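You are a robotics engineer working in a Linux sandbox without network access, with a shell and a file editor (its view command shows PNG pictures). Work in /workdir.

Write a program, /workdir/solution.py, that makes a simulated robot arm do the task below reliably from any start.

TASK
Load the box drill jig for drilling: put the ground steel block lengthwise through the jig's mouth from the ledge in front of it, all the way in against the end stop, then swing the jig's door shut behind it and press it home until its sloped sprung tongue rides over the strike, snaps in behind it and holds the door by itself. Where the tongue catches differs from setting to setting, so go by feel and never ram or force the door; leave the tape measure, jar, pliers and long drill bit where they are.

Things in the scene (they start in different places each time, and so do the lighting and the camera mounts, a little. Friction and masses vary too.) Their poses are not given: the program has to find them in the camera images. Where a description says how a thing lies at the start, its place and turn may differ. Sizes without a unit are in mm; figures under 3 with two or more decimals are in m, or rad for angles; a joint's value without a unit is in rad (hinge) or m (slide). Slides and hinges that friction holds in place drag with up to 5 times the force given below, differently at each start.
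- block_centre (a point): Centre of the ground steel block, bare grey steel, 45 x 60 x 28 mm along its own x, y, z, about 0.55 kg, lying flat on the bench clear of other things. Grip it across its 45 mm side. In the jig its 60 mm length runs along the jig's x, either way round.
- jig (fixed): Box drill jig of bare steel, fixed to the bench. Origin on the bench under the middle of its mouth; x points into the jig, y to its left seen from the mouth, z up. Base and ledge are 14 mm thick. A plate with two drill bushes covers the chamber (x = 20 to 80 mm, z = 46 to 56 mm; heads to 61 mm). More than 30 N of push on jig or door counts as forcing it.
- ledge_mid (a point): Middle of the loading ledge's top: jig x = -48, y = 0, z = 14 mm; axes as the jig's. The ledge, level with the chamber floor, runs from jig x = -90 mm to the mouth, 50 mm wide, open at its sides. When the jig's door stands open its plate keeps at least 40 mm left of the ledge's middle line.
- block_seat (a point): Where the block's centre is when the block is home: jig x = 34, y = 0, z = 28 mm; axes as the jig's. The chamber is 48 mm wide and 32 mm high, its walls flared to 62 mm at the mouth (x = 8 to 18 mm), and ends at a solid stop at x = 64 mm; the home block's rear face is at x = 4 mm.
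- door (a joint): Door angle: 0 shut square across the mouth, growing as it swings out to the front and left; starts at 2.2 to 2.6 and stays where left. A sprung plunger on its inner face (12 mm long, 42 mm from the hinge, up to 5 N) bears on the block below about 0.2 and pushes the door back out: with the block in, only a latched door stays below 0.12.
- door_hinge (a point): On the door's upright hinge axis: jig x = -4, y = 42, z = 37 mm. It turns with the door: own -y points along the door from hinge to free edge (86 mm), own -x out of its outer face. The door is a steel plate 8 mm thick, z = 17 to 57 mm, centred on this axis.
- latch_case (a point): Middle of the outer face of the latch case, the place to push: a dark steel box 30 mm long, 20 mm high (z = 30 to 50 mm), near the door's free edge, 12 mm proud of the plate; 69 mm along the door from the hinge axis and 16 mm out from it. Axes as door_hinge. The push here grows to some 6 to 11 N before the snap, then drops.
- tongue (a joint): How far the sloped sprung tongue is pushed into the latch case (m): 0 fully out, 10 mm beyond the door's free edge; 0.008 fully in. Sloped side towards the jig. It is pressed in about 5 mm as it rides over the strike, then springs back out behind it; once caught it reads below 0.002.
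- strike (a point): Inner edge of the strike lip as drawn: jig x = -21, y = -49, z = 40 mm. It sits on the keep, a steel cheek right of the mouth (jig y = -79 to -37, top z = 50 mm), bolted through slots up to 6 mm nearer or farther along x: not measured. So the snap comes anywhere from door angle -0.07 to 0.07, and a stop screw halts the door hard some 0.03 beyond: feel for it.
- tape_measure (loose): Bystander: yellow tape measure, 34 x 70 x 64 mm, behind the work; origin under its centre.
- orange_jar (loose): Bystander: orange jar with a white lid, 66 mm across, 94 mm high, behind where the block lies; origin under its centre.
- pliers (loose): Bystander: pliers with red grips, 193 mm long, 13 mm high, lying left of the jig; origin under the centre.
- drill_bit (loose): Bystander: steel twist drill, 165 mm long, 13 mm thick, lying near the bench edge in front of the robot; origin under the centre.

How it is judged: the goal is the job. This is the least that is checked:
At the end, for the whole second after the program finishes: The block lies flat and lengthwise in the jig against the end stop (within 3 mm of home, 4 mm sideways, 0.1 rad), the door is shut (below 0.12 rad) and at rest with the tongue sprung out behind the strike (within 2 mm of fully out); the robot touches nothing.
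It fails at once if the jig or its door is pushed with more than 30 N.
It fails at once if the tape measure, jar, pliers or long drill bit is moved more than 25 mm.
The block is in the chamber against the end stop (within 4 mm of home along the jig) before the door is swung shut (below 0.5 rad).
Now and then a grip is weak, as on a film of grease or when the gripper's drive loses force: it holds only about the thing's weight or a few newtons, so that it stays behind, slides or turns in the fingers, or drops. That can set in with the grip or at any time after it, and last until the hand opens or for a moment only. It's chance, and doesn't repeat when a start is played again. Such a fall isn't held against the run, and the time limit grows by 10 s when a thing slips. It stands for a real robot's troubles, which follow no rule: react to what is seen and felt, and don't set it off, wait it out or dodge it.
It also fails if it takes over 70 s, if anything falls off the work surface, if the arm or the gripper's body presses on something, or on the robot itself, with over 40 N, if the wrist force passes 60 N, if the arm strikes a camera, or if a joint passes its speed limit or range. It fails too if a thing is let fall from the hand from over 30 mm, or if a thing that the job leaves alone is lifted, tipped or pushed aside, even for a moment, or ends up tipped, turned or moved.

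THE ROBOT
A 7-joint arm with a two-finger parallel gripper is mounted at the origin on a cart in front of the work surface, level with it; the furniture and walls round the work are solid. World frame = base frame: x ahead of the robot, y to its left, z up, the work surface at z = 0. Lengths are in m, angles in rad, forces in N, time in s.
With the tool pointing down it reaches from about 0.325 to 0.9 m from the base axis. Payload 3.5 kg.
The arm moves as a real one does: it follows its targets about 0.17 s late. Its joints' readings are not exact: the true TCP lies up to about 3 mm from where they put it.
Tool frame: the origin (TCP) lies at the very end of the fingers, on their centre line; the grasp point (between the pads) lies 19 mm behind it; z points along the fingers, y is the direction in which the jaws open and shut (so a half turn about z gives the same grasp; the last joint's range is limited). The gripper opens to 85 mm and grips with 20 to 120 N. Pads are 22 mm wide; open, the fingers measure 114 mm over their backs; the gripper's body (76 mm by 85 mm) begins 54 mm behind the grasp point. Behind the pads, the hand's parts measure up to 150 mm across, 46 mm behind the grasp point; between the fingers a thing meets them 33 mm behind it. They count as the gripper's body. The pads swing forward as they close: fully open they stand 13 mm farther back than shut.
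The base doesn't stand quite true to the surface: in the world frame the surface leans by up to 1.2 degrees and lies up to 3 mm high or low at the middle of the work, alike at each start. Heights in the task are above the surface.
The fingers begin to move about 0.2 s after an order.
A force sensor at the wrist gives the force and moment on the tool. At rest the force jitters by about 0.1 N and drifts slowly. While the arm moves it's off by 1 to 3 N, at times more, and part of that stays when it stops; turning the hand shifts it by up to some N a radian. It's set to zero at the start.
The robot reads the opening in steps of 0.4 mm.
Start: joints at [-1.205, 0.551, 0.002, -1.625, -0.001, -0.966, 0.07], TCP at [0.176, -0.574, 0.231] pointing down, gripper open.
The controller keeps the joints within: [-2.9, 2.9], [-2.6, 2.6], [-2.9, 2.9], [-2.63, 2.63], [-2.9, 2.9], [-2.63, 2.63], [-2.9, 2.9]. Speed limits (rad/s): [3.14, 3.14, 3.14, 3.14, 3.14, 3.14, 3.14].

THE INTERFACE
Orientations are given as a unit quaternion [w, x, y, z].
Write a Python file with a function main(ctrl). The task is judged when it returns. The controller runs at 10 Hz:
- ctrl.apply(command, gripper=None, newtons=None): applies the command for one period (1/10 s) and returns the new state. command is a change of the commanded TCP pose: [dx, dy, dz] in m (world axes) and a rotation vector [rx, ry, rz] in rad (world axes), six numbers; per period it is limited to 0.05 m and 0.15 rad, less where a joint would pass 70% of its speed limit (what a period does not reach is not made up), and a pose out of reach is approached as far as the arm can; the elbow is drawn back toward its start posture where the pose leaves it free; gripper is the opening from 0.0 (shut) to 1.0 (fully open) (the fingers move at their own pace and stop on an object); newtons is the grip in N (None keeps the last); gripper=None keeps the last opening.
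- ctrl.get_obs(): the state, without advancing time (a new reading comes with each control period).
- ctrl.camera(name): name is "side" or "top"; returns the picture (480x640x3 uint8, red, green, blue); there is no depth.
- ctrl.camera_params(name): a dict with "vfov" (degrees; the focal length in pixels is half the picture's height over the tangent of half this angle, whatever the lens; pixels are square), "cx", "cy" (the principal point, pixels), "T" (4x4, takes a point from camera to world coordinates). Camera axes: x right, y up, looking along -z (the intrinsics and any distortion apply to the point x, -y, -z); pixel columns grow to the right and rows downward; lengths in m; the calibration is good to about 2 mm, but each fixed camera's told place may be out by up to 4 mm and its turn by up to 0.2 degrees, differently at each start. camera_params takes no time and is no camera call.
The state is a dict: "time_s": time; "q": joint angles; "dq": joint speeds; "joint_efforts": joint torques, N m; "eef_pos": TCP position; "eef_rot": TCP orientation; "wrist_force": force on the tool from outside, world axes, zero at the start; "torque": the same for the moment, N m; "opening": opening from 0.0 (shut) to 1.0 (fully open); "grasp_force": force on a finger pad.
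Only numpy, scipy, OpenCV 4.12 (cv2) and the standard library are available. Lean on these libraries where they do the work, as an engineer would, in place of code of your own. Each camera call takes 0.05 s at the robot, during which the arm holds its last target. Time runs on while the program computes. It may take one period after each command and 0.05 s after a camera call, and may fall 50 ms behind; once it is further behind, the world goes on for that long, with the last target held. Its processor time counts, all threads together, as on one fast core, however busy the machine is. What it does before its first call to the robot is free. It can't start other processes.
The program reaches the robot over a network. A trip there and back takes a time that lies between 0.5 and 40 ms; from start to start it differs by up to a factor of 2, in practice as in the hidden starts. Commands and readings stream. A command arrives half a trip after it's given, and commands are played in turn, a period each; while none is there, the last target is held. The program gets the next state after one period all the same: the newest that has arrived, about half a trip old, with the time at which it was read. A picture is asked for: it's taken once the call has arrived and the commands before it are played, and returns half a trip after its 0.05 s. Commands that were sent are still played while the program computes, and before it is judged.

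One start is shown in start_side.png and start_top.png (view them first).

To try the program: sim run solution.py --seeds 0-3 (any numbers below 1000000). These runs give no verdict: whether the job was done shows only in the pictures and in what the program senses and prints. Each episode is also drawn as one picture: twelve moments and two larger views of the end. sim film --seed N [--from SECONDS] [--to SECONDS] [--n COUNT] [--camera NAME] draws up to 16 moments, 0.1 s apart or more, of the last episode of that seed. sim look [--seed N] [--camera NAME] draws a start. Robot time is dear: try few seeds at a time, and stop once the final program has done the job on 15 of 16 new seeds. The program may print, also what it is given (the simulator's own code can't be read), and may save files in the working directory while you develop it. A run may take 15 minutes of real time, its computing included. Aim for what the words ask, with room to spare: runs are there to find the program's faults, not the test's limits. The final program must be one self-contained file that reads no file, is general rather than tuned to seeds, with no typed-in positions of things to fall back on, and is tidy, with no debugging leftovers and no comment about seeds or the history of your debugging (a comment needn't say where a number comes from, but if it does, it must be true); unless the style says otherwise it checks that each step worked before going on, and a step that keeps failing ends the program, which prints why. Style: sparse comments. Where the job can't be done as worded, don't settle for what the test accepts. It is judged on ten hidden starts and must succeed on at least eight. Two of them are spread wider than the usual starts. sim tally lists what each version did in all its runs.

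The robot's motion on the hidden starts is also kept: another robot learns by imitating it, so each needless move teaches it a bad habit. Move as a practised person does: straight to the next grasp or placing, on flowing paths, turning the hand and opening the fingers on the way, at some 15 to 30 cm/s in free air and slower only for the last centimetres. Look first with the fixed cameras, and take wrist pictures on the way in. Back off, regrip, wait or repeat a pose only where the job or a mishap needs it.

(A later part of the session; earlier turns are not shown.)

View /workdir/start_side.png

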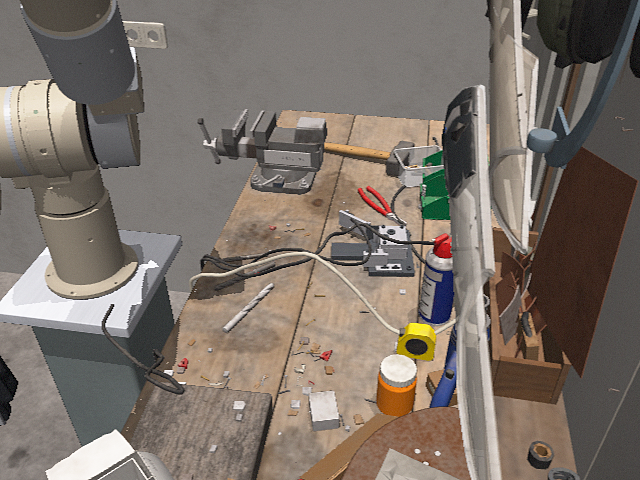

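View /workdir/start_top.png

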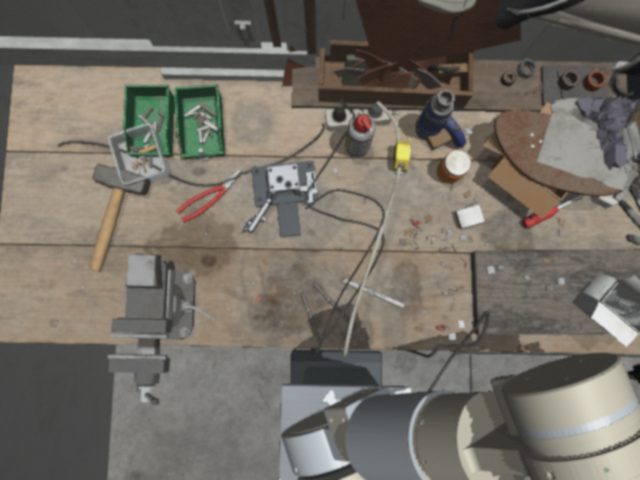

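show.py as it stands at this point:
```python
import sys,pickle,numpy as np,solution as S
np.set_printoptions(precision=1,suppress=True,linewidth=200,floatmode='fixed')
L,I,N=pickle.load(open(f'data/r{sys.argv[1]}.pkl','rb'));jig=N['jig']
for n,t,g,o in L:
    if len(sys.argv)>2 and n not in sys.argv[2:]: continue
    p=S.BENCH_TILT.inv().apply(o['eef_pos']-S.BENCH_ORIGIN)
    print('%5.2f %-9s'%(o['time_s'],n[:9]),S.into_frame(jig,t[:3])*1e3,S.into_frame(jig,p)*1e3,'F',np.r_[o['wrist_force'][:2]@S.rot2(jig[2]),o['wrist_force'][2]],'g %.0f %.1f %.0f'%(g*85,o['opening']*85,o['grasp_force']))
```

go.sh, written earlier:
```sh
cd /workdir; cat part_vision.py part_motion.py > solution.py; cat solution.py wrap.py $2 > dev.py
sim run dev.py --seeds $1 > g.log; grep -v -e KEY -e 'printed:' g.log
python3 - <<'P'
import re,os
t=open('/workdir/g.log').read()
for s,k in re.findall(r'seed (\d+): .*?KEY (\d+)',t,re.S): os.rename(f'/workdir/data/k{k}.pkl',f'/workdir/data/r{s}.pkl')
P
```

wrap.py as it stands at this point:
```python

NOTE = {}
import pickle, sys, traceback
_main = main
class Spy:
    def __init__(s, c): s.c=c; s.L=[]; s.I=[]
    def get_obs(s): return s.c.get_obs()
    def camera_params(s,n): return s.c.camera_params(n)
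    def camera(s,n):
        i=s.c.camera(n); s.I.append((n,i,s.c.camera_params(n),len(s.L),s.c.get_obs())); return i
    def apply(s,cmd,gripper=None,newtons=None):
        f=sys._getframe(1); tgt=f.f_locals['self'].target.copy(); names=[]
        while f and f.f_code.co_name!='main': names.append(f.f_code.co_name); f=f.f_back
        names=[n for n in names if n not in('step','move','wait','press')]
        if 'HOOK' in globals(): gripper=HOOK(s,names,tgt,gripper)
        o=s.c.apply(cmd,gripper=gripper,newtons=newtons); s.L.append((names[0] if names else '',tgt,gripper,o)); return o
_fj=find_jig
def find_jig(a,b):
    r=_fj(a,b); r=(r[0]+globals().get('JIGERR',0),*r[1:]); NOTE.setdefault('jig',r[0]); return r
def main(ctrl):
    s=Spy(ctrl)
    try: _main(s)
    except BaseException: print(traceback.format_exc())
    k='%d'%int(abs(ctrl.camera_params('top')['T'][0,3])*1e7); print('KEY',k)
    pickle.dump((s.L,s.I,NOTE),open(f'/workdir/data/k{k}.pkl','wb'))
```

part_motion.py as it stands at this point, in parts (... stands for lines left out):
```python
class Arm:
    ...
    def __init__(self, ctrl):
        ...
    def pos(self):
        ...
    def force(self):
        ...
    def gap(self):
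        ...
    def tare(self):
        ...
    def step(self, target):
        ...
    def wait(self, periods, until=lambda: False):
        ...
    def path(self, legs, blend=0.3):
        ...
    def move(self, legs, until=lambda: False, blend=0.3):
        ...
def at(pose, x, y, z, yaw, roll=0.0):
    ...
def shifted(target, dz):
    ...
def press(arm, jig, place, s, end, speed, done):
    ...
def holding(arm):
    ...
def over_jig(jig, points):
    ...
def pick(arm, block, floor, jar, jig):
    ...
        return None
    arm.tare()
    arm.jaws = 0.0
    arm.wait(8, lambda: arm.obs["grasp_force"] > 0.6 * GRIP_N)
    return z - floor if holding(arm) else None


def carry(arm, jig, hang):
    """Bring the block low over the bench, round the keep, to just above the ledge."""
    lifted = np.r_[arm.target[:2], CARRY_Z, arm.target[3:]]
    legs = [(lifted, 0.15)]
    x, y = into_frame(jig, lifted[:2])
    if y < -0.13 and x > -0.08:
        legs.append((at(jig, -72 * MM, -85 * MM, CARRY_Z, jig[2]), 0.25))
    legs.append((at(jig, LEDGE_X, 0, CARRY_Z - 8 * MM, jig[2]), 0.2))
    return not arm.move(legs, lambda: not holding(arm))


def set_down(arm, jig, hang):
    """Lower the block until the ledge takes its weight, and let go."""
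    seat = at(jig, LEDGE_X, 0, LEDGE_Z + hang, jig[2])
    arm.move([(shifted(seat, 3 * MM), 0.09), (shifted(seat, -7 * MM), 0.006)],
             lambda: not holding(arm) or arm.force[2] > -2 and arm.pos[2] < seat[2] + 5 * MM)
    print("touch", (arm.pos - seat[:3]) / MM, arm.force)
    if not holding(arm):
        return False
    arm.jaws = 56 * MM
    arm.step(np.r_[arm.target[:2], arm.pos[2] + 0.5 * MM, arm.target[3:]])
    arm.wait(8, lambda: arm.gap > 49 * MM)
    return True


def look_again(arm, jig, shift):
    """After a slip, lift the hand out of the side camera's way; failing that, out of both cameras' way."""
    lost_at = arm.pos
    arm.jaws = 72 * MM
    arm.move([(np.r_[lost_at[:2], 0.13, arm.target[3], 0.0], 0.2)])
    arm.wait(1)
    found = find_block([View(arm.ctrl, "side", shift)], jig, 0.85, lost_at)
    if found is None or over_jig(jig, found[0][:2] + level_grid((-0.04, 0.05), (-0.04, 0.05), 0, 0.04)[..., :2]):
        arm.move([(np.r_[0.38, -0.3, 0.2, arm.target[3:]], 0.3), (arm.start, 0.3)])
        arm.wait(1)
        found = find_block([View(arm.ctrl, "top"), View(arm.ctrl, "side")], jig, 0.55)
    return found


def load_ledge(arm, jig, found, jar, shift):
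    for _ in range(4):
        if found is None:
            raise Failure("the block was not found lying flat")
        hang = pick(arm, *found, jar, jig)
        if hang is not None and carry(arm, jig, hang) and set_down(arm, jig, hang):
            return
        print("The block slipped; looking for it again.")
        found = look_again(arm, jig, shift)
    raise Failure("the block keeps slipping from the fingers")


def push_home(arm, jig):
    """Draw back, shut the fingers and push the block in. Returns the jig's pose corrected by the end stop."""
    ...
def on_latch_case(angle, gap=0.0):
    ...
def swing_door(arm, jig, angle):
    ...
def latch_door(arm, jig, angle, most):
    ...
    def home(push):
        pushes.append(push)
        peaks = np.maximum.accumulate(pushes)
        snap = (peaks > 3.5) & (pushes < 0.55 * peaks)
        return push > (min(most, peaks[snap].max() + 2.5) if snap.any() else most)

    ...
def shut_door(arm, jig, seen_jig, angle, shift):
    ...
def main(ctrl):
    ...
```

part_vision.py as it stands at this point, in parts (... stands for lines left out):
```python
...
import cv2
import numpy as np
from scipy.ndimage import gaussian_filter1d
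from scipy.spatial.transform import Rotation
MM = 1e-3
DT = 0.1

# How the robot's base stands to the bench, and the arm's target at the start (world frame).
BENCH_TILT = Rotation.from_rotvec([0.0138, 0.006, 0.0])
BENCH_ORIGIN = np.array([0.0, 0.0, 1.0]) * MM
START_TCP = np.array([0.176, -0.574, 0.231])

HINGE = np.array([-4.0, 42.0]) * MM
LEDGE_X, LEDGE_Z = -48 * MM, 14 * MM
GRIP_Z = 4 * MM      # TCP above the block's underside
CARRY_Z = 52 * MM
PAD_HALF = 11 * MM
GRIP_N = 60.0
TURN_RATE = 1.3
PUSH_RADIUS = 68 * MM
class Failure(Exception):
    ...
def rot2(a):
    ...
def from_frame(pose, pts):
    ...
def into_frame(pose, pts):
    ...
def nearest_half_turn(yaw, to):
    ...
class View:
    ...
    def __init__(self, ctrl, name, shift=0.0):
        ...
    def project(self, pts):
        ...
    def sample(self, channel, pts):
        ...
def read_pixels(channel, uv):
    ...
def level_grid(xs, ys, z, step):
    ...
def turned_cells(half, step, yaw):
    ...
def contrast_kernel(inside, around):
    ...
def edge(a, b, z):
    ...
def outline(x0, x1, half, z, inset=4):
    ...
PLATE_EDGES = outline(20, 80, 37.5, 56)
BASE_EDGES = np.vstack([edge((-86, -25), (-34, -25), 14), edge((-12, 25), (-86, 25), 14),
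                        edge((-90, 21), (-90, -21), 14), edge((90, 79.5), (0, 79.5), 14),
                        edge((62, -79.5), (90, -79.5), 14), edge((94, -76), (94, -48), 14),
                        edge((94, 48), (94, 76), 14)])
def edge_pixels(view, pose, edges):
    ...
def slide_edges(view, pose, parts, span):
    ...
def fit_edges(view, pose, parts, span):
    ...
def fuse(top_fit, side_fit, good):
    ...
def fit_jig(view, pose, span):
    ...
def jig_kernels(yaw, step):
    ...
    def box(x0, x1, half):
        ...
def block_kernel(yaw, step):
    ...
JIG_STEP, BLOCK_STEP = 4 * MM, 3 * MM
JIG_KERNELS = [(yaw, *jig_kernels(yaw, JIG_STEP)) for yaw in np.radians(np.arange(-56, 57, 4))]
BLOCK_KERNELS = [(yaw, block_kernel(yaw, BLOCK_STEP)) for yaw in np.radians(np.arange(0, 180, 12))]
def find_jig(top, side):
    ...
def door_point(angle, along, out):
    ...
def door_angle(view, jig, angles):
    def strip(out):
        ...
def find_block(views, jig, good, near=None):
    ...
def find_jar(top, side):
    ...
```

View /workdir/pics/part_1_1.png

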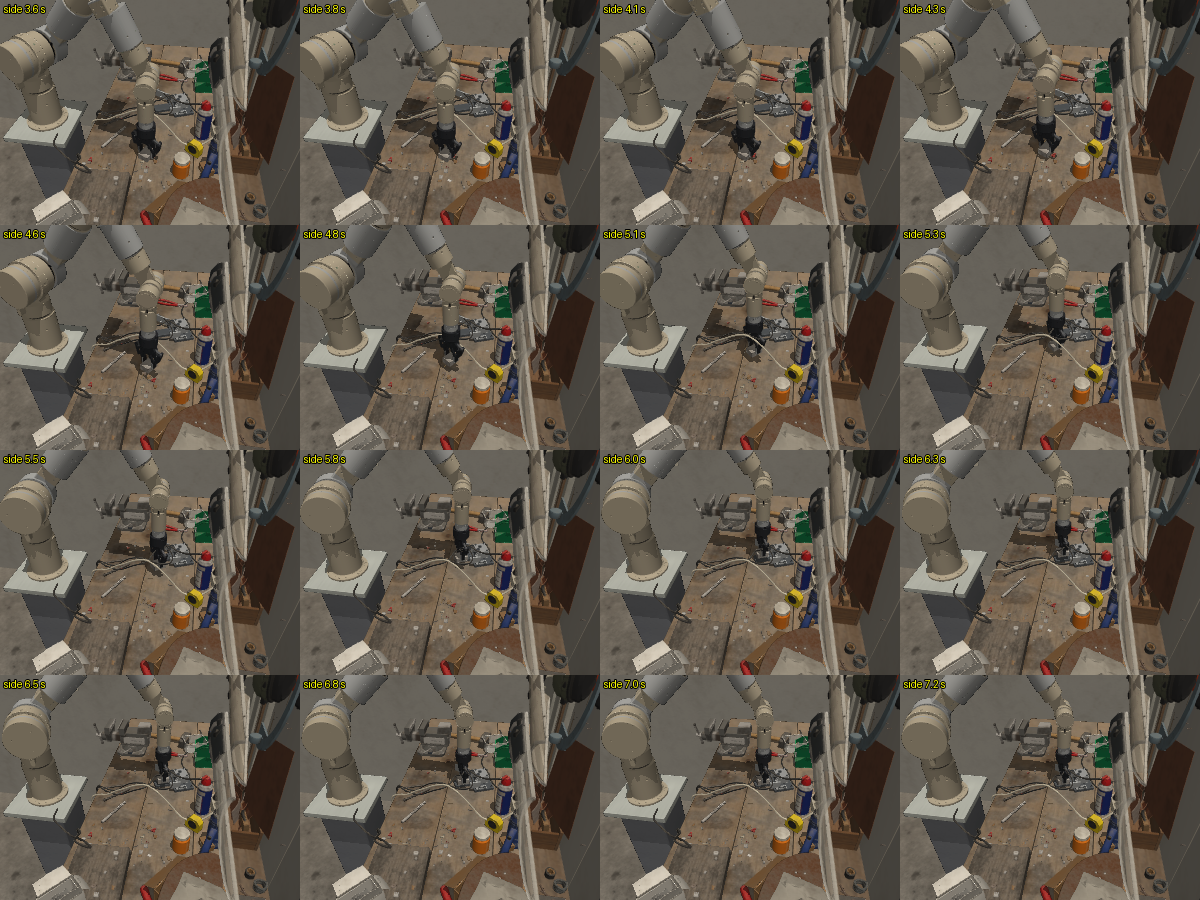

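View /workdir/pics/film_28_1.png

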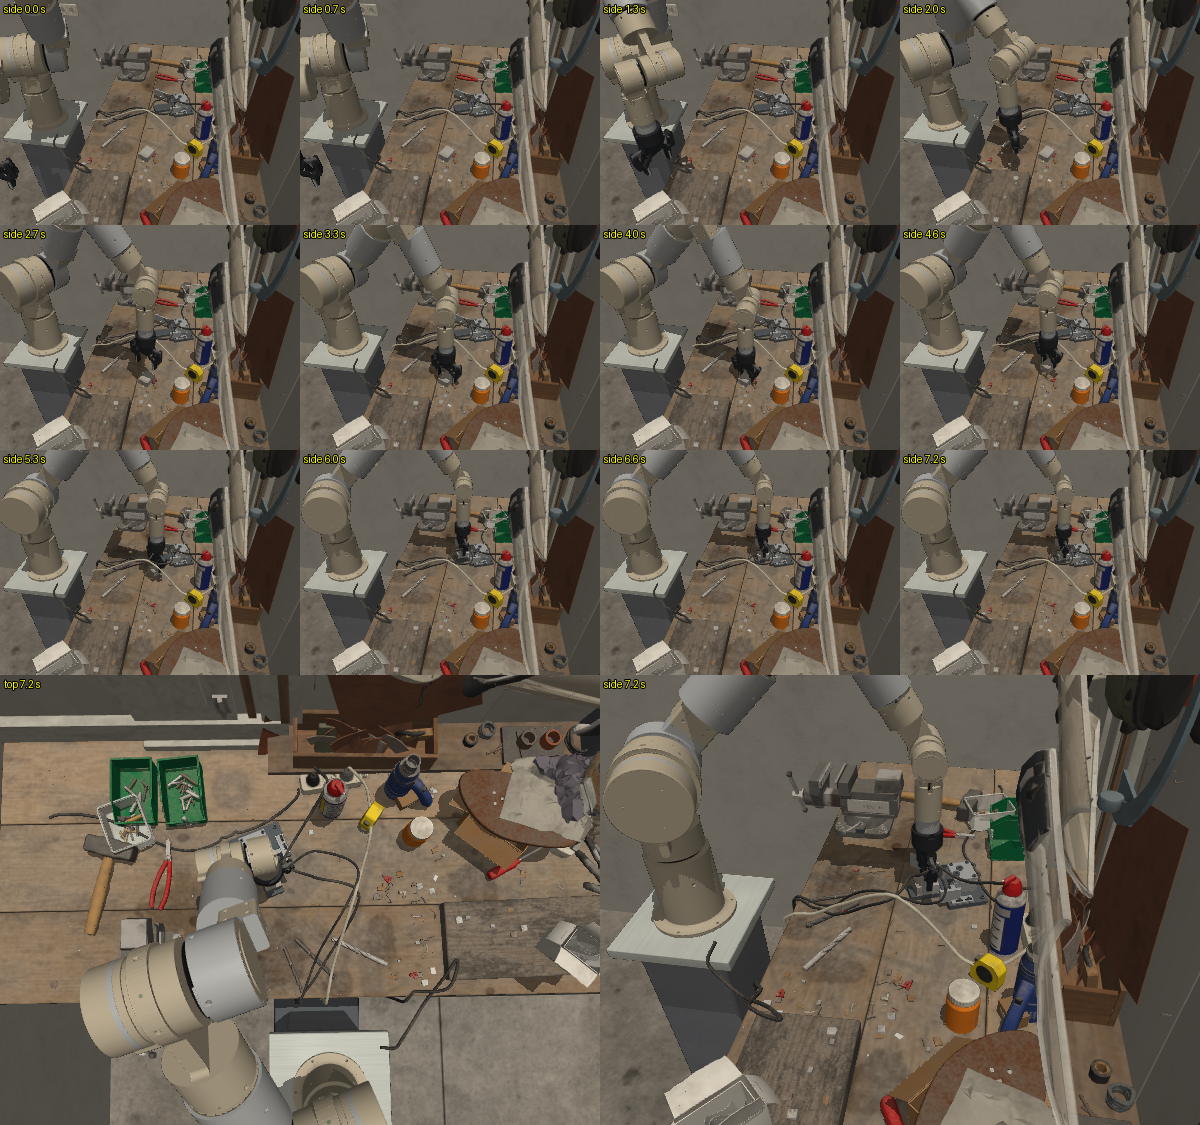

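```bash
cd /workdir; mv data/r1.pkl data/r3.pkl; python3 - <<'E'
w=open('wrap.py').read()
w=w.replace("    s=Spy(ctrl)\n","    s=Spy(ctrl); k='%d'%int(abs(ctrl.camera_params('top')['T'][0,3])*1e7); print('KEY',k)\n")
w=w.replace("    k='%d'%int(abs(ctrl.camera_params('top')['T'][0,3])*1e7); print('KEY',k)\n    pickle","    pickle").replace("print(traceback.format_exc())","print(traceback.format_exc()[-300:])")
open('wrap.py','w').write(w)
E
bash go.sh 1; python3 show.py 1 | sed -n 28,78p
```

```text
seed 1: ran (17.75 s, 0.19 s of it while the program computed)
  peaks (forces smoothed over 0.04 s; joint_speed as a share of its limit): {'wrist_N': 15.75, 'joint_speed': 0.21}
    touch [0.40743814 0.40952641 1.46077774] [-0.12016381  0.03781124  1.82781615]
    stop 63.859662410797334 0.4759899662160754
    [0.3 0.4 0.7 0.3 0.6 0.9 1.3 1.6 3.6 3.9 4.5 2.1 1.4 2.8 2.9 4.3 6.4 8.3]
    door 0.020000000000000157
    The block is home and the door is latched.
seed 1 drawn, picture: /workdir/pics/film_29_1.png
1 run
 3.09 pick      [-194.5 -292.8    6.2] [-193.9 -291.8   16.7] F [ 0.4  3.8 -1.2] g 72 72.1 0
 3.19 pick      [-194.5 -292.8    4.0] [-194.0 -292.0   10.2] F [ 1.0  3.3 -1.0] g 72 72.1 0
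 3.29 pick      [-194.5 -292.8    4.0] [-194.1 -292.2    6.4] F [ 1.1  3.9 -0.6] g 0 72.1 0
 3.39 pick      [-194.5 -292.8    4.0] [-194.1 -292.4    5.2] F [ 0.5  3.6 -0.1] g 0 72.1 0
 3.49 pick      [-194.5 -292.8    4.0] [-193.9 -292.7    5.1] F [ 0.6  3.6 -0.1] g 0 59.1 0
 3.59 pick      [-194.5 -292.8    4.0] [-193.7 -293.0    5.1] F [ 3.0  7.8 30.0] g 0 44.3 22
 3.69 pick      [-194.5 -292.8    4.0] [-193.0 -293.2    5.4] F [2.2 3.5 4.2] g 0 43.6 67
 3.79 carry     [-194.5 -292.8    6.9] [-193.0 -293.2    5.4] F [1.4 3.3 4.3] g 0 43.6 67
 3.89 carry     [-194.5 -292.8   14.4] [-194.3 -292.0    5.5] F [ 0.6  3.3 -6.8] g 0 43.6 66
 3.99 carry     [-194.5 -292.8   26.5] [-196.2 -290.6    9.5] F [-0.7  4.6 -7.5] g 0 43.6 66
 4.09 carry     [-193.4 -290.5   39.5] [-195.1 -291.7   20.0] F [ 0.8  3.4 -7.1] g 0 43.6 66
 4.19 carry     [-189.5 -282.7   47.7] [-193.7 -291.5   33.1] F [-0.4  2.7 -5.9] g 0 43.6 66
 4.29 carry     [-182.8 -269.3   51.2] [-190.7 -286.9   43.8] F [ 0.6  2.5 -4.9] g 0 43.6 66
 4.39 carry     [-174.0 -251.7   50.9] [-185.2 -276.0   49.5] F [ 0.1  2.8 -3.8] g 0 43.6 66
 4.49 carry     [-165.0 -233.8   50.4] [-177.7 -260.3   51.1] F [ 0.9  4.3 -4.9] g 0 43.6 66
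 4.59 carry     [-156.1 -215.9   49.9] [-169.5 -242.5   51.4] F [ 0.3  2.7 -5.1] g 0 43.6 66
 4.69 carry     [-147.1 -198.0   49.4] [-160.3 -224.8   51.4] F [ 1.6  1.5 -7.3] g 0 43.6 66
 4.79 carry     [-138.2 -180.1   48.9] [-151.4 -206.7   50.9] F [-0.1  3.3 -5.7] g 0 43.6 66
 4.89 carry     [-129.2 -162.3   48.4] [-142.4 -188.8   50.4] F [ 1.1  3.0 -6.9] g 0 43.6 66
 4.99 carry     [-120.3 -144.4   47.9] [-133.0 -171.0   49.9] F [ 0.3  3.0 -5.0] g 0 43.6 66
 5.09 carry     [-111.3 -126.5   47.5] [-124.2 -153.0   49.4] F [ 0.6  3.8 -5.7] g 0 43.6 66
 5.19 carry     [-102.4 -108.6   47.0] [-115.3 -135.1   48.8] F [ 1.2  2.8 -4.9] g 0 43.6 66
 5.29 carry     [-93.4 -90.7  46.5] [-106.4 -117.1   48.3] F [ 0.1  2.5 -6.6] g 0 43.6 66
 5.39 carry     [-84.5 -72.9  46.0] [-97.5 -99.2  47.8] F [-0.1  3.1 -7.7] g 0 43.6 66
 5.49 carry     [-75.5 -55.0  45.5] [-88.7 -81.2  47.2] F [ 1.7  2.9 -6.1] g 0 43.6 66
 5.59 carry     [-66.6 -37.1  45.0] [-79.8 -63.2  46.6] F [ 2.2  3.6 -6.6] g 0 43.6 66
 5.69 carry     [-58.0 -20.0  44.5] [-71.0 -45.3  46.1] F [ 0.9  2.7 -7.2] g 0 43.6 66
 5.79 carry     [-51.9  -7.9  44.2] [-62.4 -27.6  45.5] F [ 1.8  3.7 -7.0] g 0 43.6 66
 5.89 carry     [-48.6  -1.3  44.0] [-55.2 -12.6  44.8] F [ 1.6  3.9 -7.0] g 0 43.6 66
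 5.99 carry     [-48.0  -0.0  44.0] [-50.6  -2.7  44.4] F [ 0.6  3.3 -6.2] g 0 43.6 66
 6.09 set_down  [-48.0  -0.0  42.3] [-48.6   1.3  44.3] F [ 2.0  3.7 -6.0] g 0 43.6 66
 6.19 set_down  [-48.0  -0.0  37.8] [-48.6   0.3  43.6] F [ 1.4  3.0 -5.9] g 0 43.6 66
 6.29 set_down  [-48.0  -0.0  30.9] [-47.4  -0.4  40.9] F [ 2.1  2.3 -5.7] g 0 43.6 66
 6.39 set_down  [-48.0  -0.0  24.6] [-47.2   0.1  35.1] F [ 1.6  3.4 -6.0] g 0 43.6 66
 6.49 set_down  [-48.0  -0.0  21.0] [-48.2   0.2  28.2] F [ 1.5  2.2 -7.1] g 0 43.6 66
 6.59 set_down  [-48.0  -0.0  19.8] [-48.5   0.1  23.3] F [ 1.4  2.7 -6.8] g 0 43.6 66
 6.69 set_down  [-48.0  -0.0  19.2] [-48.2   0.2  21.0] F [ 1.1  2.6 -5.9] g 0 43.6 66
 6.79 set_down  [-48.0  -0.0  18.6] [-47.8   0.2  20.2] F [ 1.6  2.7 -6.3] g 0 43.6 66
 6.89 set_down  [-48.0  -0.0  18.0] [-47.6   0.2  19.7] F [ 1.5  2.5 -6.1] g 0 43.6 66
 6.99 set_down  [-48.0  -0.0  17.4] [-47.5   0.2  19.5] F [0.9 3.3 0.8] g 0 43.6 66
 7.09 set_down  [-48.0  -0.0  20.0] [-47.5   0.2  19.4] F [-0.1  4.1  7.7] g 56 43.6 67
 7.19 set_down  [-48.0  -0.0  20.0] [-47.5   0.2  19.5] F [0.7 3.5 1.4] g 56 43.6 66
 7.29 set_down  [-48.0  -0.0  20.0] [-47.3  -0.1  19.9] F [1.4 2.0 0.1] g 56 55.5 0
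 7.39 push_home [-51.7  -0.0  20.1] [-47.6   0.0  20.1] F [ 1.4  2.3 -0.0] g 56 55.8 0
 7.49 push_home [-62.0  -0.0  20.5] [-50.1   0.2  20.1] F [2.2 2.3 0.3] g 56 55.8 0
 7.59 push_home [-76.0  -0.0  21.1] [-57.4  -0.0  20.4] F [ 1.6  2.5 -0.4] g 56 55.8 0
 7.69 push_home [-89.2   0.0  21.6] [-69.1   0.2  21.1] F [0.9 1.7 0.1] g 56 55.8 0
 7.79 push_home [-96.7  -0.0  21.9] [-81.6   0.5  22.0] F [-0.1  2.1  1.2] g 0 55.8 0
 7.89 push_home [-98.0  -0.0  22.0] [-91.1   0.5  22.7] F [ 0.9  2.8 -0.3] g 0 55.8 0
 7.99 push_home [-98.0  -0.0  22.0] [-95.3   0.3  22.9] F [1.3 2.7 0.6] g 0 42.9 0
 8.09 push_home [-98.0  -0.0  22.0] [-96.6  -0.1  22.6] F [1.4 2.5 0.1] g 0 27.7 0
```

```bash
cd /workdir; cat > p2.py <<'E'

def main(ctrl):
    global GRIP_N
    top, side = View(ctrl, "top"), View(ctrl, "side")
    arm = Arm(ctrl); jig, angle, shift = find_jig(top, side)
    b,_=find_block([top, side], jig, 0.55); jar=find_jar(top, side)
    pick(arm,b,0,jar,jig); base=arm.target.copy()
    def rep(tag):
        G=[]
        for _ in range(4): arm.wait(1); G.append(arm.obs['grasp_force'])
        print(tag,np.round(G,2),round(arm.gap*1e3,2),np.round(arm.force,1),np.round(arm.obs['torque'],3))
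    for dz in (0,6,12,17):
        if dz:
            arm.jaws=.054; arm.wait(3); arm.move([(shifted(base,dz*MM),.1)]); arm.jaws=0; arm.wait(4)
        t=arm.target.copy(); arm.move([(shifted(t,4*MM),.05)]); arm.wait(1); rep(dz)
        if dz==17: break
        arm.move([(shifted(t,1.5*MM),.05)])
    GRIP_N=20; arm.wait(3); rep('20N')
    for i in range(24):
        arm.step(shifted(arm.target,-.6*MM)); print('%.1f %.1f'%(arm.target[2]*1e3,arm.pos[2]*1e3),np.round(arm.force,1),round(arm.obs['grasp_force'],2),round(arm.gap*1e3,2))
        if arm.force[2]>36: break
    arm.jaws=.06; arm.move([(shifted(base,.05),.1)])
E
cat solution.py p2.py > probe2.py; sim run probe2.py --seeds 1
```

```text
seed 1: ran (15.29 s, 0.19 s of it while the program computed)
  peaks (forces smoothed over 0.04 s; joint_speed as a share of its limit): {'wrist_N': 41.46, 'joint_speed': 0.21}
  printed:
    0 [65.7 65.7 65.7 65.7] 43.6 [-0.5  0.1 -5.4] [ 0.029 -0.016  0.046]
    6 [64.56 64.56 64.56 64.56] 43.24 [-0.3  0.2 -5.2] [ 0.033 -0.004  0.052]
    12 [63.17 63.17 63.17 63.17] 42.88 [-0.6  0.3 -5.3] [ 0.018 -0.009  0.058]
    17 [61.54 61.53 61.53 61.53] 42.16 [-0.3  0.3 -5.2] [ 0.043 -0.004  0.03 ]
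    20N [61.53 61.53 61.53 61.53] 42.16 [-0.2  0.1 -5.2] [ 0.02  -0.016  0.042]
    24.4 25.3 [-0.1 -0.2 -5.1] 61.53 42.16
    23.8 25.0 [ 0.   0.  -5.4] 61.53 42.16
    23.2 24.4 [-0.7  0.3 -5. ] 61.53 42.16
    22.6 23.8 [-0.2  0.1 -5. ] 61.53 42.16
    22.0 23.2 [-0.2 -0.1 -5.1] 61.53 42.16
    21.4 22.6 [-0.6  0.2 -4.7] 61.53 42.16
    20.8 22.0 [-0.3  0.6 -4.9] 61.53 42.16
    20.2 21.9 [-1.6  1.7  3.1] 62.48 42.16
    19.6 21.8 [-2.5  2.6  9.8] 63.37 42.16
    19.0 21.8 [-3.2  3.6 16.3] 64.21 42.16
    18.4 21.7 [-3.8  4.4 21.9] 64.92 42.16
    17.8 21.7 [-4.7  5.5 27.4] 65.63 42.16
    17.2 21.6 [-5.6  6.2 33.1] 66.34 42.16
    16.6 21.6 [-6.3  7.2 38.9] 67.05 42.16
seed 1 drawn, picture: /workdir/pics/film_30_1.png
1 run
```

```bash
cd /workdir; python3 - <<'E'
import pickle,numpy as np
np.set_printoptions(precision=2,suppress=True,linewidth=220)
for s in (0,1,2,3,7,8,9):
    L,I,N=pickle.load(open(f'data/r{s}.pkl','rb'))
    P=[o for n,t,g,o in L if n=='pick'][-2:];C=[o for n,t,g,o in L if n in('carry','set_down')]
    f0=[o for n,t,g,o in L if n=='pick' and g>0][-1]['wrist_force'][2]
    print(s,[(round(o['grasp_force'],2),round(o['wrist_force'][2]-f0,1)) for o in P+C[:1]],np.array([o['grasp_force'] for o in C]))
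E
```

```text
0 [(22.34, np.float64(30.8)), (67.36, np.float64(4.9)), (67.17, np.float64(4.0))] [67.17 65.84 65.76 65.76 65.75 65.76 65.76 65.76 65.76 65.76 65.76 65.76 65.76 65.76 65.76 65.76 65.76 65.76 65.76 65.76 65.76 65.76 65.76 65.76 65.76 65.76 65.76 65.76 65.76 65.76 65.76 66.24 67.16 66.97  0.  ]
1 [(22.43, np.float64(31.1)), (67.0, np.float64(5.2)), (66.99, np.float64(5.3))] [66.99 65.68 65.58 65.58 65.58 65.58 65.58 65.6  65.61 65.62 65.63 65.62 65.61 65.6  65.59 65.59 65.58 65.58 65.58 65.57 65.57 65.57 65.56 65.56 65.56 65.56 65.56 65.56 65.56 65.56 65.56 65.56 66.34 67.22 66.49  0.  ]
2 [(0.66, np.float64(-0.3)), (64.92, np.float64(-4.4)), (65.56, np.float64(-2.8))] [65.56 64.89 64.89 64.89 64.91 64.94 64.94 64.92 64.91 64.91 64.91 64.91 64.9  64.9  64.9  64.9  64.9  64.9  64.89 64.9  64.89 64.91 64.9  64.94 64.92 64.92 64.92 64.91 64.91 64.91 64.91 64.92 64.92 64.92 64.92 64.92
 64.92 65.06 66.18 66.84 66.54  0.  ]
3 [(22.21, np.float64(33.7)), (64.94, np.float64(1.4)), (65.64, np.float64(5.8))] [65.64 64.08 64.08 64.08 64.08 64.1  64.1  64.11 64.11 64.11 64.11 64.11 64.11 64.11 64.1  64.1  64.11 64.11 64.11 64.12 64.12 64.12 64.13 64.13 64.13 64.13 64.13 64.13 64.12 64.12 64.12 64.11 64.12 64.12 64.11 64.11
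 64.11 64.93 65.78 64.94  0.  ]
7 [(23.18, np.float64(34.6)), (66.18, np.float64(9.3)), (66.21, np.float64(11.5))] [66.21 64.19 64.19 64.19 64.22 64.19 64.2  64.17 64.16 64.14 64.13 64.12 64.11 64.11 64.1  64.1  64.09 64.1  64.09 64.1  64.1  64.1  64.1  64.1  64.11 64.13 64.13 64.13 64.13 64.13 64.13 64.13 65.68 66.44 64.9   0.  ]
8 [(22.2, np.float64(33.1)), (65.82, np.float64(5.0)), (66.04, np.float64(6.0))] [66.04 64.54 64.52 64.52 64.53 64.55 64.56 64.56 64.56 64.56 64.56 64.56 64.56 64.56 64.56 64.56 64.56 64.56 64.56 64.56 64.56 64.56 64.56 64.56 64.56 64.56 64.56 64.56 64.56 64.56 64.56 64.56 64.56 64.56 64.56 64.57
 64.56 64.56 64.56 65.59 66.19 65.54  0.  ]
9 [(22.58, np.float64(34.7)), (65.48, np.float64(4.8)), (65.39, np.float64(6.1))] [65.39 64.18 64.17 64.17 64.21 64.22 64.22 64.2  64.21 64.21 64.2  64.19 64.17 64.16 64.16 64.16 64.15 64.15 64.14 64.14 64.14 64.14 64.16 64.16 64.16 64.16 64.16 64.16 64.16 64.62 65.67 64.37  0.  ]
```

```bash
cd /workdir; python3 - <<'E'
m=open('part_motion.py').read()
a=m.index('def carry');b=m.index('def look_again')
m=m[:a]+'''def carry(arm, jig, hang):
    """Bring the block low over the bench and round the keep, down to just above the ledge.

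    Returns the wrist's reading with the block hanging free, or None if the block was lost.
    """
    lifted = np.r_[arm.target[:2], CARRY_Z, arm.target[3:]]
    legs = [(lifted, 0.15)]
    x, y = into_frame(jig, lifted[:2])
    if y < -40 * MM:
        if x > -82 * MM:
            legs.append((at(jig, -82 * MM, max(y, -100 * MM), CARRY_Z, jig[2]), 0.27))
        legs.append((at(jig, -78 * MM, -28 * MM, CARRY_Z, jig[2]), 0.24))
    lowest = LEDGE_Z + hang + 4 * MM
    legs += [(at(jig, LEDGE_X, 0, lowest + 20 * MM, jig[2]), 0.17), (at(jig, LEDGE_X, 0, lowest, jig[2]), 0.09)]
    grips, loads = [], []
    for n, target in enumerate(arm.path(legs)):
        # The pad force is steady unless the block shifts in the fingers; then it may hang lower.
        if grips and np.ptp(grips) > 0.25:
            target[2] = max(target[2], min(arm.target[2], LEDGE_Z + 26 * MM))
        arm.step(target)
        if not holding(arm):
            return None
        if n >= 1 and (grips or arm.force[2] < -3.5):
            grips.append(arm.obs["grasp_force"])
        loads.append(arm.force[2])
    load = np.median(loads[-9:])
    return load if load < -2 else None


def set_down(arm, jig, load):
    """Lower the block until the ledge takes its weight, and let go."""
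    def touched():
        return arm.force[2] > load + 3

    while not touched() and holding(arm):
        if arm.target[2] < LEDGE_Z - 4 * MM:
            raise Failure("the block met no ledge")
        arm.step(shifted(arm.target, -0.65 * MM))
    print("touch", arm.pos[2] / MM, arm.force, load)
    if not holding(arm):
        return False
    arm.jaws = 56 * MM
    arm.step(np.r_[arm.target[:2], arm.pos[2] + MM, arm.target[3:]])
    arm.wait(8, lambda: arm.gap > 49 * MM)
    return True


'''+m[b:]
m=m.replace('''        if hang is not None and carry(arm, jig, hang) and set_down(arm, jig, hang):
''','''        load = None if hang is None else carry(arm, jig, hang)
        if load is not None and set_down(arm, jig, load):
''')
m=m.replace("(peaks > 3.5) & (pushes < 0.55 * peaks)","(peaks > 3.2) & (pushes < 0.62 * peaks)").replace("peaks[snap].max() + 2.5","max(peaks[snap].max() + 2, 7)")
open('part_motion.py','w').write(m)
s=open('part_vision.py').read()
s=s.replace("LEDGE_X, LEDGE_Z = -48 * MM","LEDGE_X, LEDGE_Z = -51 * MM")
open('part_vision.py','w').write(s)
E
echo "JIGERR=np.array([0.002,0.006,0.015])" > e1.py; echo "JIGERR=np.array([-0.002,-0.006,0.015])" > e2.py
bash go.sh 4 e1.py; bash go.sh 5 e2.py; python3 show.py 4 carry set_down push_home | tail -66;  python3 show.py 5 push_home | tail -34
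```

```text
seed 4: ran (18.22 s, 0.27 s of it while the program computed)
  peaks (forces smoothed over 0.04 s; joint_speed as a share of its limit): {'wrist_N': 14.66, 'joint_speed': 0.24}
    touch 19.953108621847715 [ 0.95605414 -1.08389174 -1.07857022] -4.38313226915599
    stop 65.63163735737142 -0.0010712839494875005
    [0.8 0.  0.1 0.7 0.8 1.4 1.6 1.7 1.7 3.2 4.5 4.8 5.4 3.4 2.7 3.1 3.6 3.7
     6.4 8.2]
    door 1.3877787807814457e-16
    The block is home and the door is latched.
seed 4 drawn, picture: /workdir/pics/film_31_4.png
1 run
seed 5: ran (17.64 s, 0.29 s of it while the program computed)
  peaks (forces smoothed over 0.04 s; joint_speed as a share of its limit): {'wrist_N': 16.23, 'joint_speed': 0.22}
    touch 19.31607204421482 [-1.16419609  0.96732458  3.28094523] -4.6460818849223156
    stop 66.05911384189315 1.152588043061974
    [-0.1  0.7  0.3  0.6  0.8  0.8  3.1  3.1  1.   1.5  0.4  1.7  1.4  4.8
      7.3  9.2 10.8 12.  12.7]
    door 0.04500000000000018
    The block is home and the door is latched.
seed 5 drawn, picture: /workdir/pics/film_32_5.png
1 run
 4.67 carry     [ -27.3 -217.2   52.0] [ -18.3 -234.8   50.2] F [ 1.1  1.0 -5.3] g 0 43.6 65
 4.77 carry     [ -33.3 -204.3   52.0] [ -23.8 -224.3   52.7] F [ 1.5 -1.3 -3.9] g 0 43.6 65
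 4.87 carry     [ -39.3 -191.5   52.0] [ -29.8 -212.0   53.4] F [ 1.2  2.2 -3.0] g 0 43.6 65
 4.97 carry     [ -45.3 -178.6   52.0] [ -35.7 -199.4   53.6] F [-1.0  0.5 -5.5] g 0 43.6 65
 5.07 carry     [ -51.3 -165.8   52.0] [ -41.6 -186.7   53.8] F [-0.2  1.9 -6.5] g 0 43.6 65
 5.17 carry     [ -57.3 -153.0   52.0] [ -47.5 -173.9   53.9] F [ 1.1  0.6 -5.9] g 0 43.6 65
 5.27 carry     [ -63.3 -140.1   52.0] [ -53.4 -161.2   54.0] F [ 1.9 -0.5 -5.1] g 0 43.6 65
 5.37 carry     [ -69.3 -127.3   52.0] [ -59.2 -148.4   54.0] F [-1.2  0.1 -5.2] g 0 43.6 65
 5.47 carry     [ -75.0 -114.0   52.0] [ -65.1 -135.6   54.1] F [ 0.2 -1.2 -6.2] g 0 43.6 65
 5.57 carry     [-78.8 -97.7  52.0] [ -70.9 -122.6   54.2] F [ 1.8  0.4 -4.3] g 0 43.6 65
 5.67 carry     [-80.2 -78.0  52.0] [ -75.5 -108.0   54.3] F [ 1.7 -1.5 -4.6] g 0 43.6 65
 5.77 carry     [-79.1 -55.4  51.8] [-77.9 -90.2  54.3] F [ 1.9 -1.5 -4.4] g 0 43.6 65
 5.87 carry     [-74.7 -35.2  50.6] [-78.2 -69.2  54.6] F [ 0.3 -1.5 -5.3] g 0 43.6 65
 5.97 carry     [-67.2 -18.6  47.9] [-75.1 -46.9  53.9] F [ 1.6 -0.2 -6.2] g 0 43.6 65
 6.07 carry     [-58.8  -8.1  43.1] [-69.6 -28.6  51.9] F [ 1.8  0.6 -5.3] g 0 43.6 65
 6.17 carry     [-53.1  -2.2  36.5] [-62.2 -14.4  48.1] F [ 1.7  0.8 -5.9] g 0 43.6 65
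 6.27 carry     [-51.0   0.0  29.5] [-55.9  -5.9  42.0] F [ 1.8  0.2 -5.1] g 0 43.6 65
 6.37 carry     [-51.0   0.0  24.4] [-53.3  -2.6  34.2] F [ 1.4  0.1 -5.4] g 0 43.6 65
 6.47 carry     [-51.0   0.0  22.0] [-52.7  -1.4  27.6] F [ 1.5 -0.7 -6.4] g 0 43.6 65
 6.57 set_down  [-51.0   0.0  21.4] [-52.2  -0.9  23.9] F [ 1.7  0.2 -5.5] g 0 43.6 65
 6.67 set_down  [-51.0   0.0  20.7] [-51.5  -0.4  22.5] F [ 1.7 -0.4 -5.3] g 0 43.6 65
 6.77 set_down  [-51.0   0.0  20.0] [-51.0   0.0  21.9] F [ 1.8 -0.2 -5.2] g 0 43.6 65
 6.87 set_down  [-51.0   0.0  19.4] [-50.9   0.2  21.2] F [ 1.8 -0.3 -5.2] g 0 43.6 65
 6.97 set_down  [-51.0   0.0  18.7] [-51.0   0.3  20.4] F [ 2.1 -0.3 -5.2] g 0 43.6 65
 7.07 set_down  [-51.0   0.0  18.1] [-50.7   0.4  20.0] F [ 1.6 -0.5 -2.0] g 0 43.6 66
 7.17 set_down  [-51.0   0.0  21.0] [-50.5   0.4  19.9] F [-0.5 -0.8  6.3] g 56 43.6 67
 7.27 set_down  [-51.0   0.0  21.0] [-50.5   0.5  20.0] F [ 2.1 -0.4 -3.9] g 56 43.6 66
 7.37 set_down  [-51.0   0.0  21.0] [-50.4   0.6  20.9] F [ 2.0 -0.3  0.3] g 56 55.5 0
 7.47 push_home [-54.7   0.0  21.0] [-50.7   0.5  21.1] F [ 2.1  0.1 -0.3] g 56 55.8 0
 7.57 push_home [-65.0   0.0  21.2] [-52.7   0.5  21.2] F [ 2.6 -0.2  0.5] g 56 55.8 0
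 7.67 push_home [-79.0  -0.0  21.5] [-60.4   0.4  21.1] F [2.6 0.8 0.1] g 56 55.8 0
 7.77 push_home [-92.2   0.0  21.8] [-72.4   0.5  21.5] F [ 2.3 -1.2  0.7] g 56 55.8 0
 7.87 push_home [-99.7   0.0  22.0] [-85.2   0.8  22.2] F [2.5 0.2 0.9] g 0 55.8 0
 7.97 push_home [-101.0    0.0   22.0] [-94.6   1.0  22.7] F [ 1.1  0.4 -0.3] g 0 55.8 0
 8.07 push_home [-101.0    0.0   22.0] [-98.7   1.0  22.8] F [ 1.4 -0.7 -0.4] g 0 42.9 0
 8.17 push_home [-101.0    0.0   22.0] [-99.8   0.7  22.7] F [ 1.6 -0.6 -0.4] g 0 27.7 0
 8.27 push_home [-94.0   0.0  22.0] [-100.1    0.5   22.8] F [ 1.1 -0.0 -0.1] g 0 13.0 0
 8.37 push_home [-87.0   0.0  22.0] [-96.9   0.7  22.6] F [ 0.7  0.0 -0.1] g 0 0.4 0
 8.47 push_home [-80.0  -0.0  22.0] [-91.1   1.0  22.3] F [-1.5  0.0  1.2] g 0 0.0 1
 8.57 push_home [-73.0   0.0  22.0] [-83.9   0.7  22.1] F [-0.3 -0.4  0.6] g 0 0.0 1
 8.67 push_home [-67.5   0.0  22.0] [-77.0   0.5  22.1] F [1.1 0.0 1.3] g 0 0.0 1
 8.77 push_home [-64.1   0.0  22.0] [-70.9   0.4  22.1] F [1.0 0.1 0.9] g 0 0.0 1
 8.87 push_home [-61.6  -0.0  22.0] [-66.6   0.3  22.1] F [ 0.6 -0.4  0.8] g 0 0.0 1
 8.97 push_home [-59.1   0.0  22.0] [-63.6   0.3  22.1] F [ 1.5 -0.1 -0.1] g 0 0.0 0
 9.07 push_home [-56.6   0.0  22.0] [-60.9   0.4  22.1] F [ 0.7 -0.2 -0.6] g 0 0.0 0
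 9.17 push_home [-54.1  -0.0  22.0] [-58.3   0.4  22.2] F [ 0.5 -0.3 -0.0] g 0 0.0 0
 9.27 push_home [-51.6  -0.0  22.0] [-55.7   0.5  22.2] F [ 1.3 -0.5 -0.8] g 0 0.0 0
 9.37 push_home [-49.1   0.0  22.0] [-53.1   0.4  22.2] F [ 0.9 -0.2 -0.7] g 0 0.0 0
 9.47 push_home [-45.8   0.0  22.0] [-51.1   0.1  22.3] F [-0.6 -1.0  0.3] g 0 0.0 1
 9.57 push_home [-41.4   0.0  22.0] [-47.4   0.5  22.3] F [ 0.7 -0.6 -0.4] g 0 0.0 0
 9.67 push_home [-35.9   0.0  22.0] [-43.7   0.5  22.3] F [ 0.8 -0.3  0.3] g 0 0.0 1
 9.77 push_home [-30.4   0.0  22.0] [-38.7   0.4  22.3] F [ 0.4 -0.4  0.3] g 0 0.0 0
 9.87 push_home [-24.9  -0.0  22.0] [-33.3   0.1  22.3] F [ 0.3 -1.0  0.4] g 0 0.0 1
 9.97 push_home [-19.4  -0.0  22.0] [-27.9  -0.2  22.3] F [ 0.4 -1.3  0.2] g 0 0.0 1
10.07 push_home [-15.4  -0.0  22.0] [-22.5  -0.4  22.3] F [ 0.3 -1.0 -0.1] g 0 0.0 1
10.17 push_home [-13.0  -0.0  22.0] [-17.8  -0.1  22.3] F [ 0.7 -0.6  1.2] g 0 0.0 1
10.27 push_home [-11.6   0.0  22.0] [-14.8  -0.0  22.3] F [ 0.4 -0.4  0.8] g 0 0.0 1
10.37 push_home [-10.2  -0.0  22.0] [-12.9   0.1  22.3] F [ 0.2 -0.9  0.7] g 0 0.0 1
10.47 push_home [-8.8 -0.0 22.0] [-11.3   0.3  22.3] F [ 0.1 -1.5  0.9] g 0 0.0 1
10.57 push_home [-7.4 -0.0 22.0] [-9.9  0.8 22.2] F [ 0.4 -1.3  0.5] g 0 0.0 1
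10.67 push_home [-6.0 -0.0 22.0] [-8.5  1.0 22.2] F [ 0.1 -1.1  0.5] g 0 0.0 1
10.77 push_home [-4.6  0.0 22.0] [-6.9  0.9 22.2] F [ 0.6 -1.1 -0.4] g 0 0.0 1
10.87 push_home [-3.2 -0.0 22.0] [-6.3  0.5 22.1] F [-2.0 -1.1  1.7] g 0 0.0 2
10.97 push_home [-1.8  0.0 22.0] [-5.4  0.0 22.1] F [-3.9 -0.7  4.6] g 0 0.0 3
11.07 push_home [-0.6 -0.0 22.1] [-5.4 -0.0 22.1] F [-7.5 -0.4  7.7] g 0 -0.0 5
11.17 push_home [-6.4 -0.0 22.1] [-5.4 -0.0 22.1] F [-9.5 -0.4 10.6] g 0 -0.0 6
 7.59 push_home [-101.0    0.0   22.0] [-94.5   1.0  22.6] F [-0.9 -1.7 -0.2] g 0 55.8 0
 7.69 push_home [-101.0    0.0   22.0] [-98.6   0.9  22.8] F [-1.1 -1.3 -0.3] g 0 42.9 0
 7.79 push_home [-101.0    0.0   22.0] [-99.8   0.7  22.5] F [-0.7 -1.2  0.2] g 0 27.7 0
 7.89 push_home [-94.0   0.0  22.0] [-100.1    0.5   22.4] F [-0.7 -1.3 -0.4] g 0 13.0 0
 7.99 push_home [-87.0   0.0  22.0] [-97.0   1.0  22.7] F [-0.5 -0.8 -0.3] g 0 0.4 0
 8.09 push_home [-80.0  -0.0  22.0] [-89.9   0.1  22.8] F [ 0.0 -1.6  0.3] g 0 0.0 0
 8.19 push_home [-73.0  -0.0  22.0] [-84.2  -0.1  22.3] F [-1.6 -1.0  0.8] g 0 0.0 1
 8.29 push_home [-67.5  -0.0  22.0] [-77.0   0.1  22.2] F [-1.2 -0.7  1.2] g 0 0.0 1
 8.39 push_home [-64.1  -0.0  22.0] [-70.9   0.1  22.1] F [-1.4 -1.3  0.4] g 0 0.0 1
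 8.49 push_home [-61.6   0.0  22.0] [-66.5   0.2  22.1] F [-1.4 -1.0  0.7] g 0 0.0 1
 8.59 push_home [-59.1  -0.0  22.0] [-63.5   0.2  22.1] F [-1.3 -0.4  0.2] g 0 0.0 1
 8.69 push_home [-56.6  -0.0  22.0] [-60.8   0.4  22.1] F [-0.9 -1.6 -1.4] g 0 0.0 0
 8.79 push_home [-54.1   0.0  22.0] [-58.3   0.4  22.2] F [-1.5 -0.9 -0.4] g 0 0.0 1
 8.89 push_home [-51.6  -0.0  22.0] [-55.9   0.5  22.2] F [-2.0 -0.9 -0.1] g 0 0.0 1
 8.99 push_home [-49.1   0.0  22.0] [-53.1   0.5  22.2] F [-2.0 -1.4 -0.9] g 0 0.0 1
 9.09 push_home [-45.8   0.0  22.0] [-50.4   0.4  22.3] F [-1.8 -0.9 -0.6] g 0 0.0 0
 9.19 push_home [-41.4   0.0  22.0] [-47.5   0.4  22.3] F [-1.7 -1.1 -0.6] g 0 0.0 0
 9.29 push_home [-35.9   0.0  22.0] [-43.6   0.4  22.3] F [-1.8 -1.4 -0.9] g 0 0.0 0
 9.39 push_home [-30.4   0.0  22.0] [-38.7   0.4  22.3] F [-1.5 -1.0 -1.1] g 0 0.0 0
 9.49 push_home [-24.9   0.0  22.0] [-33.3   0.4  22.3] F [-1.6 -1.3  0.0] g 0 0.0 1
 9.59 push_home [-19.4   0.0  22.0] [-29.5   0.7  22.1] F [-7.4  0.8  5.8] g 0 0.0 3
 9.69 push_home [-16.3   0.1  22.1] [-24.5   1.9  21.9] F [-5.4  2.8  3.6] g 0 0.0 2
 9.79 push_home [-13.7   0.5  22.1] [-18.6   1.2  22.0] F [-1.6 -0.4 -0.3] g 0 0.0 1
 9.89 push_home [-12.0   0.5  22.1] [-15.6   0.8  22.1] F [-2.8  1.0  0.3] g 0 0.0 1
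 9.99 push_home [-10.6   0.6  22.1] [-13.3   1.0  22.2] F [-1.8  0.0 -0.5] g 0 0.0 1
10.09 push_home [-9.2  0.6 22.1] [-11.5   0.8  22.4] F [-1.9  0.0 -0.5] g 0 0.0 1
10.19 push_home [-7.8  0.6 22.1] [-10.0   0.9  22.5] F [-1.7 -0.0 -0.9] g 0 0.0 1
10.29 push_home [-6.4  0.6 22.1] [-8.6  1.0 22.5] F [-2.3 -0.1 -1.1] g 0 0.0 1
10.39 push_home [-5.0  0.6 22.1] [-7.2  1.1 22.5] F [-2.0  0.1 -0.5] g 0 0.0 1
10.49 push_home [-3.6  0.6 22.1] [-5.8  1.1 22.5] F [-2.2  0.7 -0.4] g 0 0.0 1
10.59 push_home [-2.2  0.6 22.1] [-5.1  1.1 22.4] F [-4.2  1.2  2.3] g 0 0.0 2
10.69 push_home [-0.8  0.8 22.2] [-5.0  1.1 22.4] F [-7.9  1.7  5.7] g 0 0.0 4
10.79 push_home [ 0.2  1.0 22.3] [-4.9  1.2 22.4] F [-10.4   1.7   8.6] g 0 0.0 5
10.89 push_home [-5.9  1.2 22.4] [-4.8  1.3 22.4] F [-11.9   1.8  10.7] g 0 0.0 6
```

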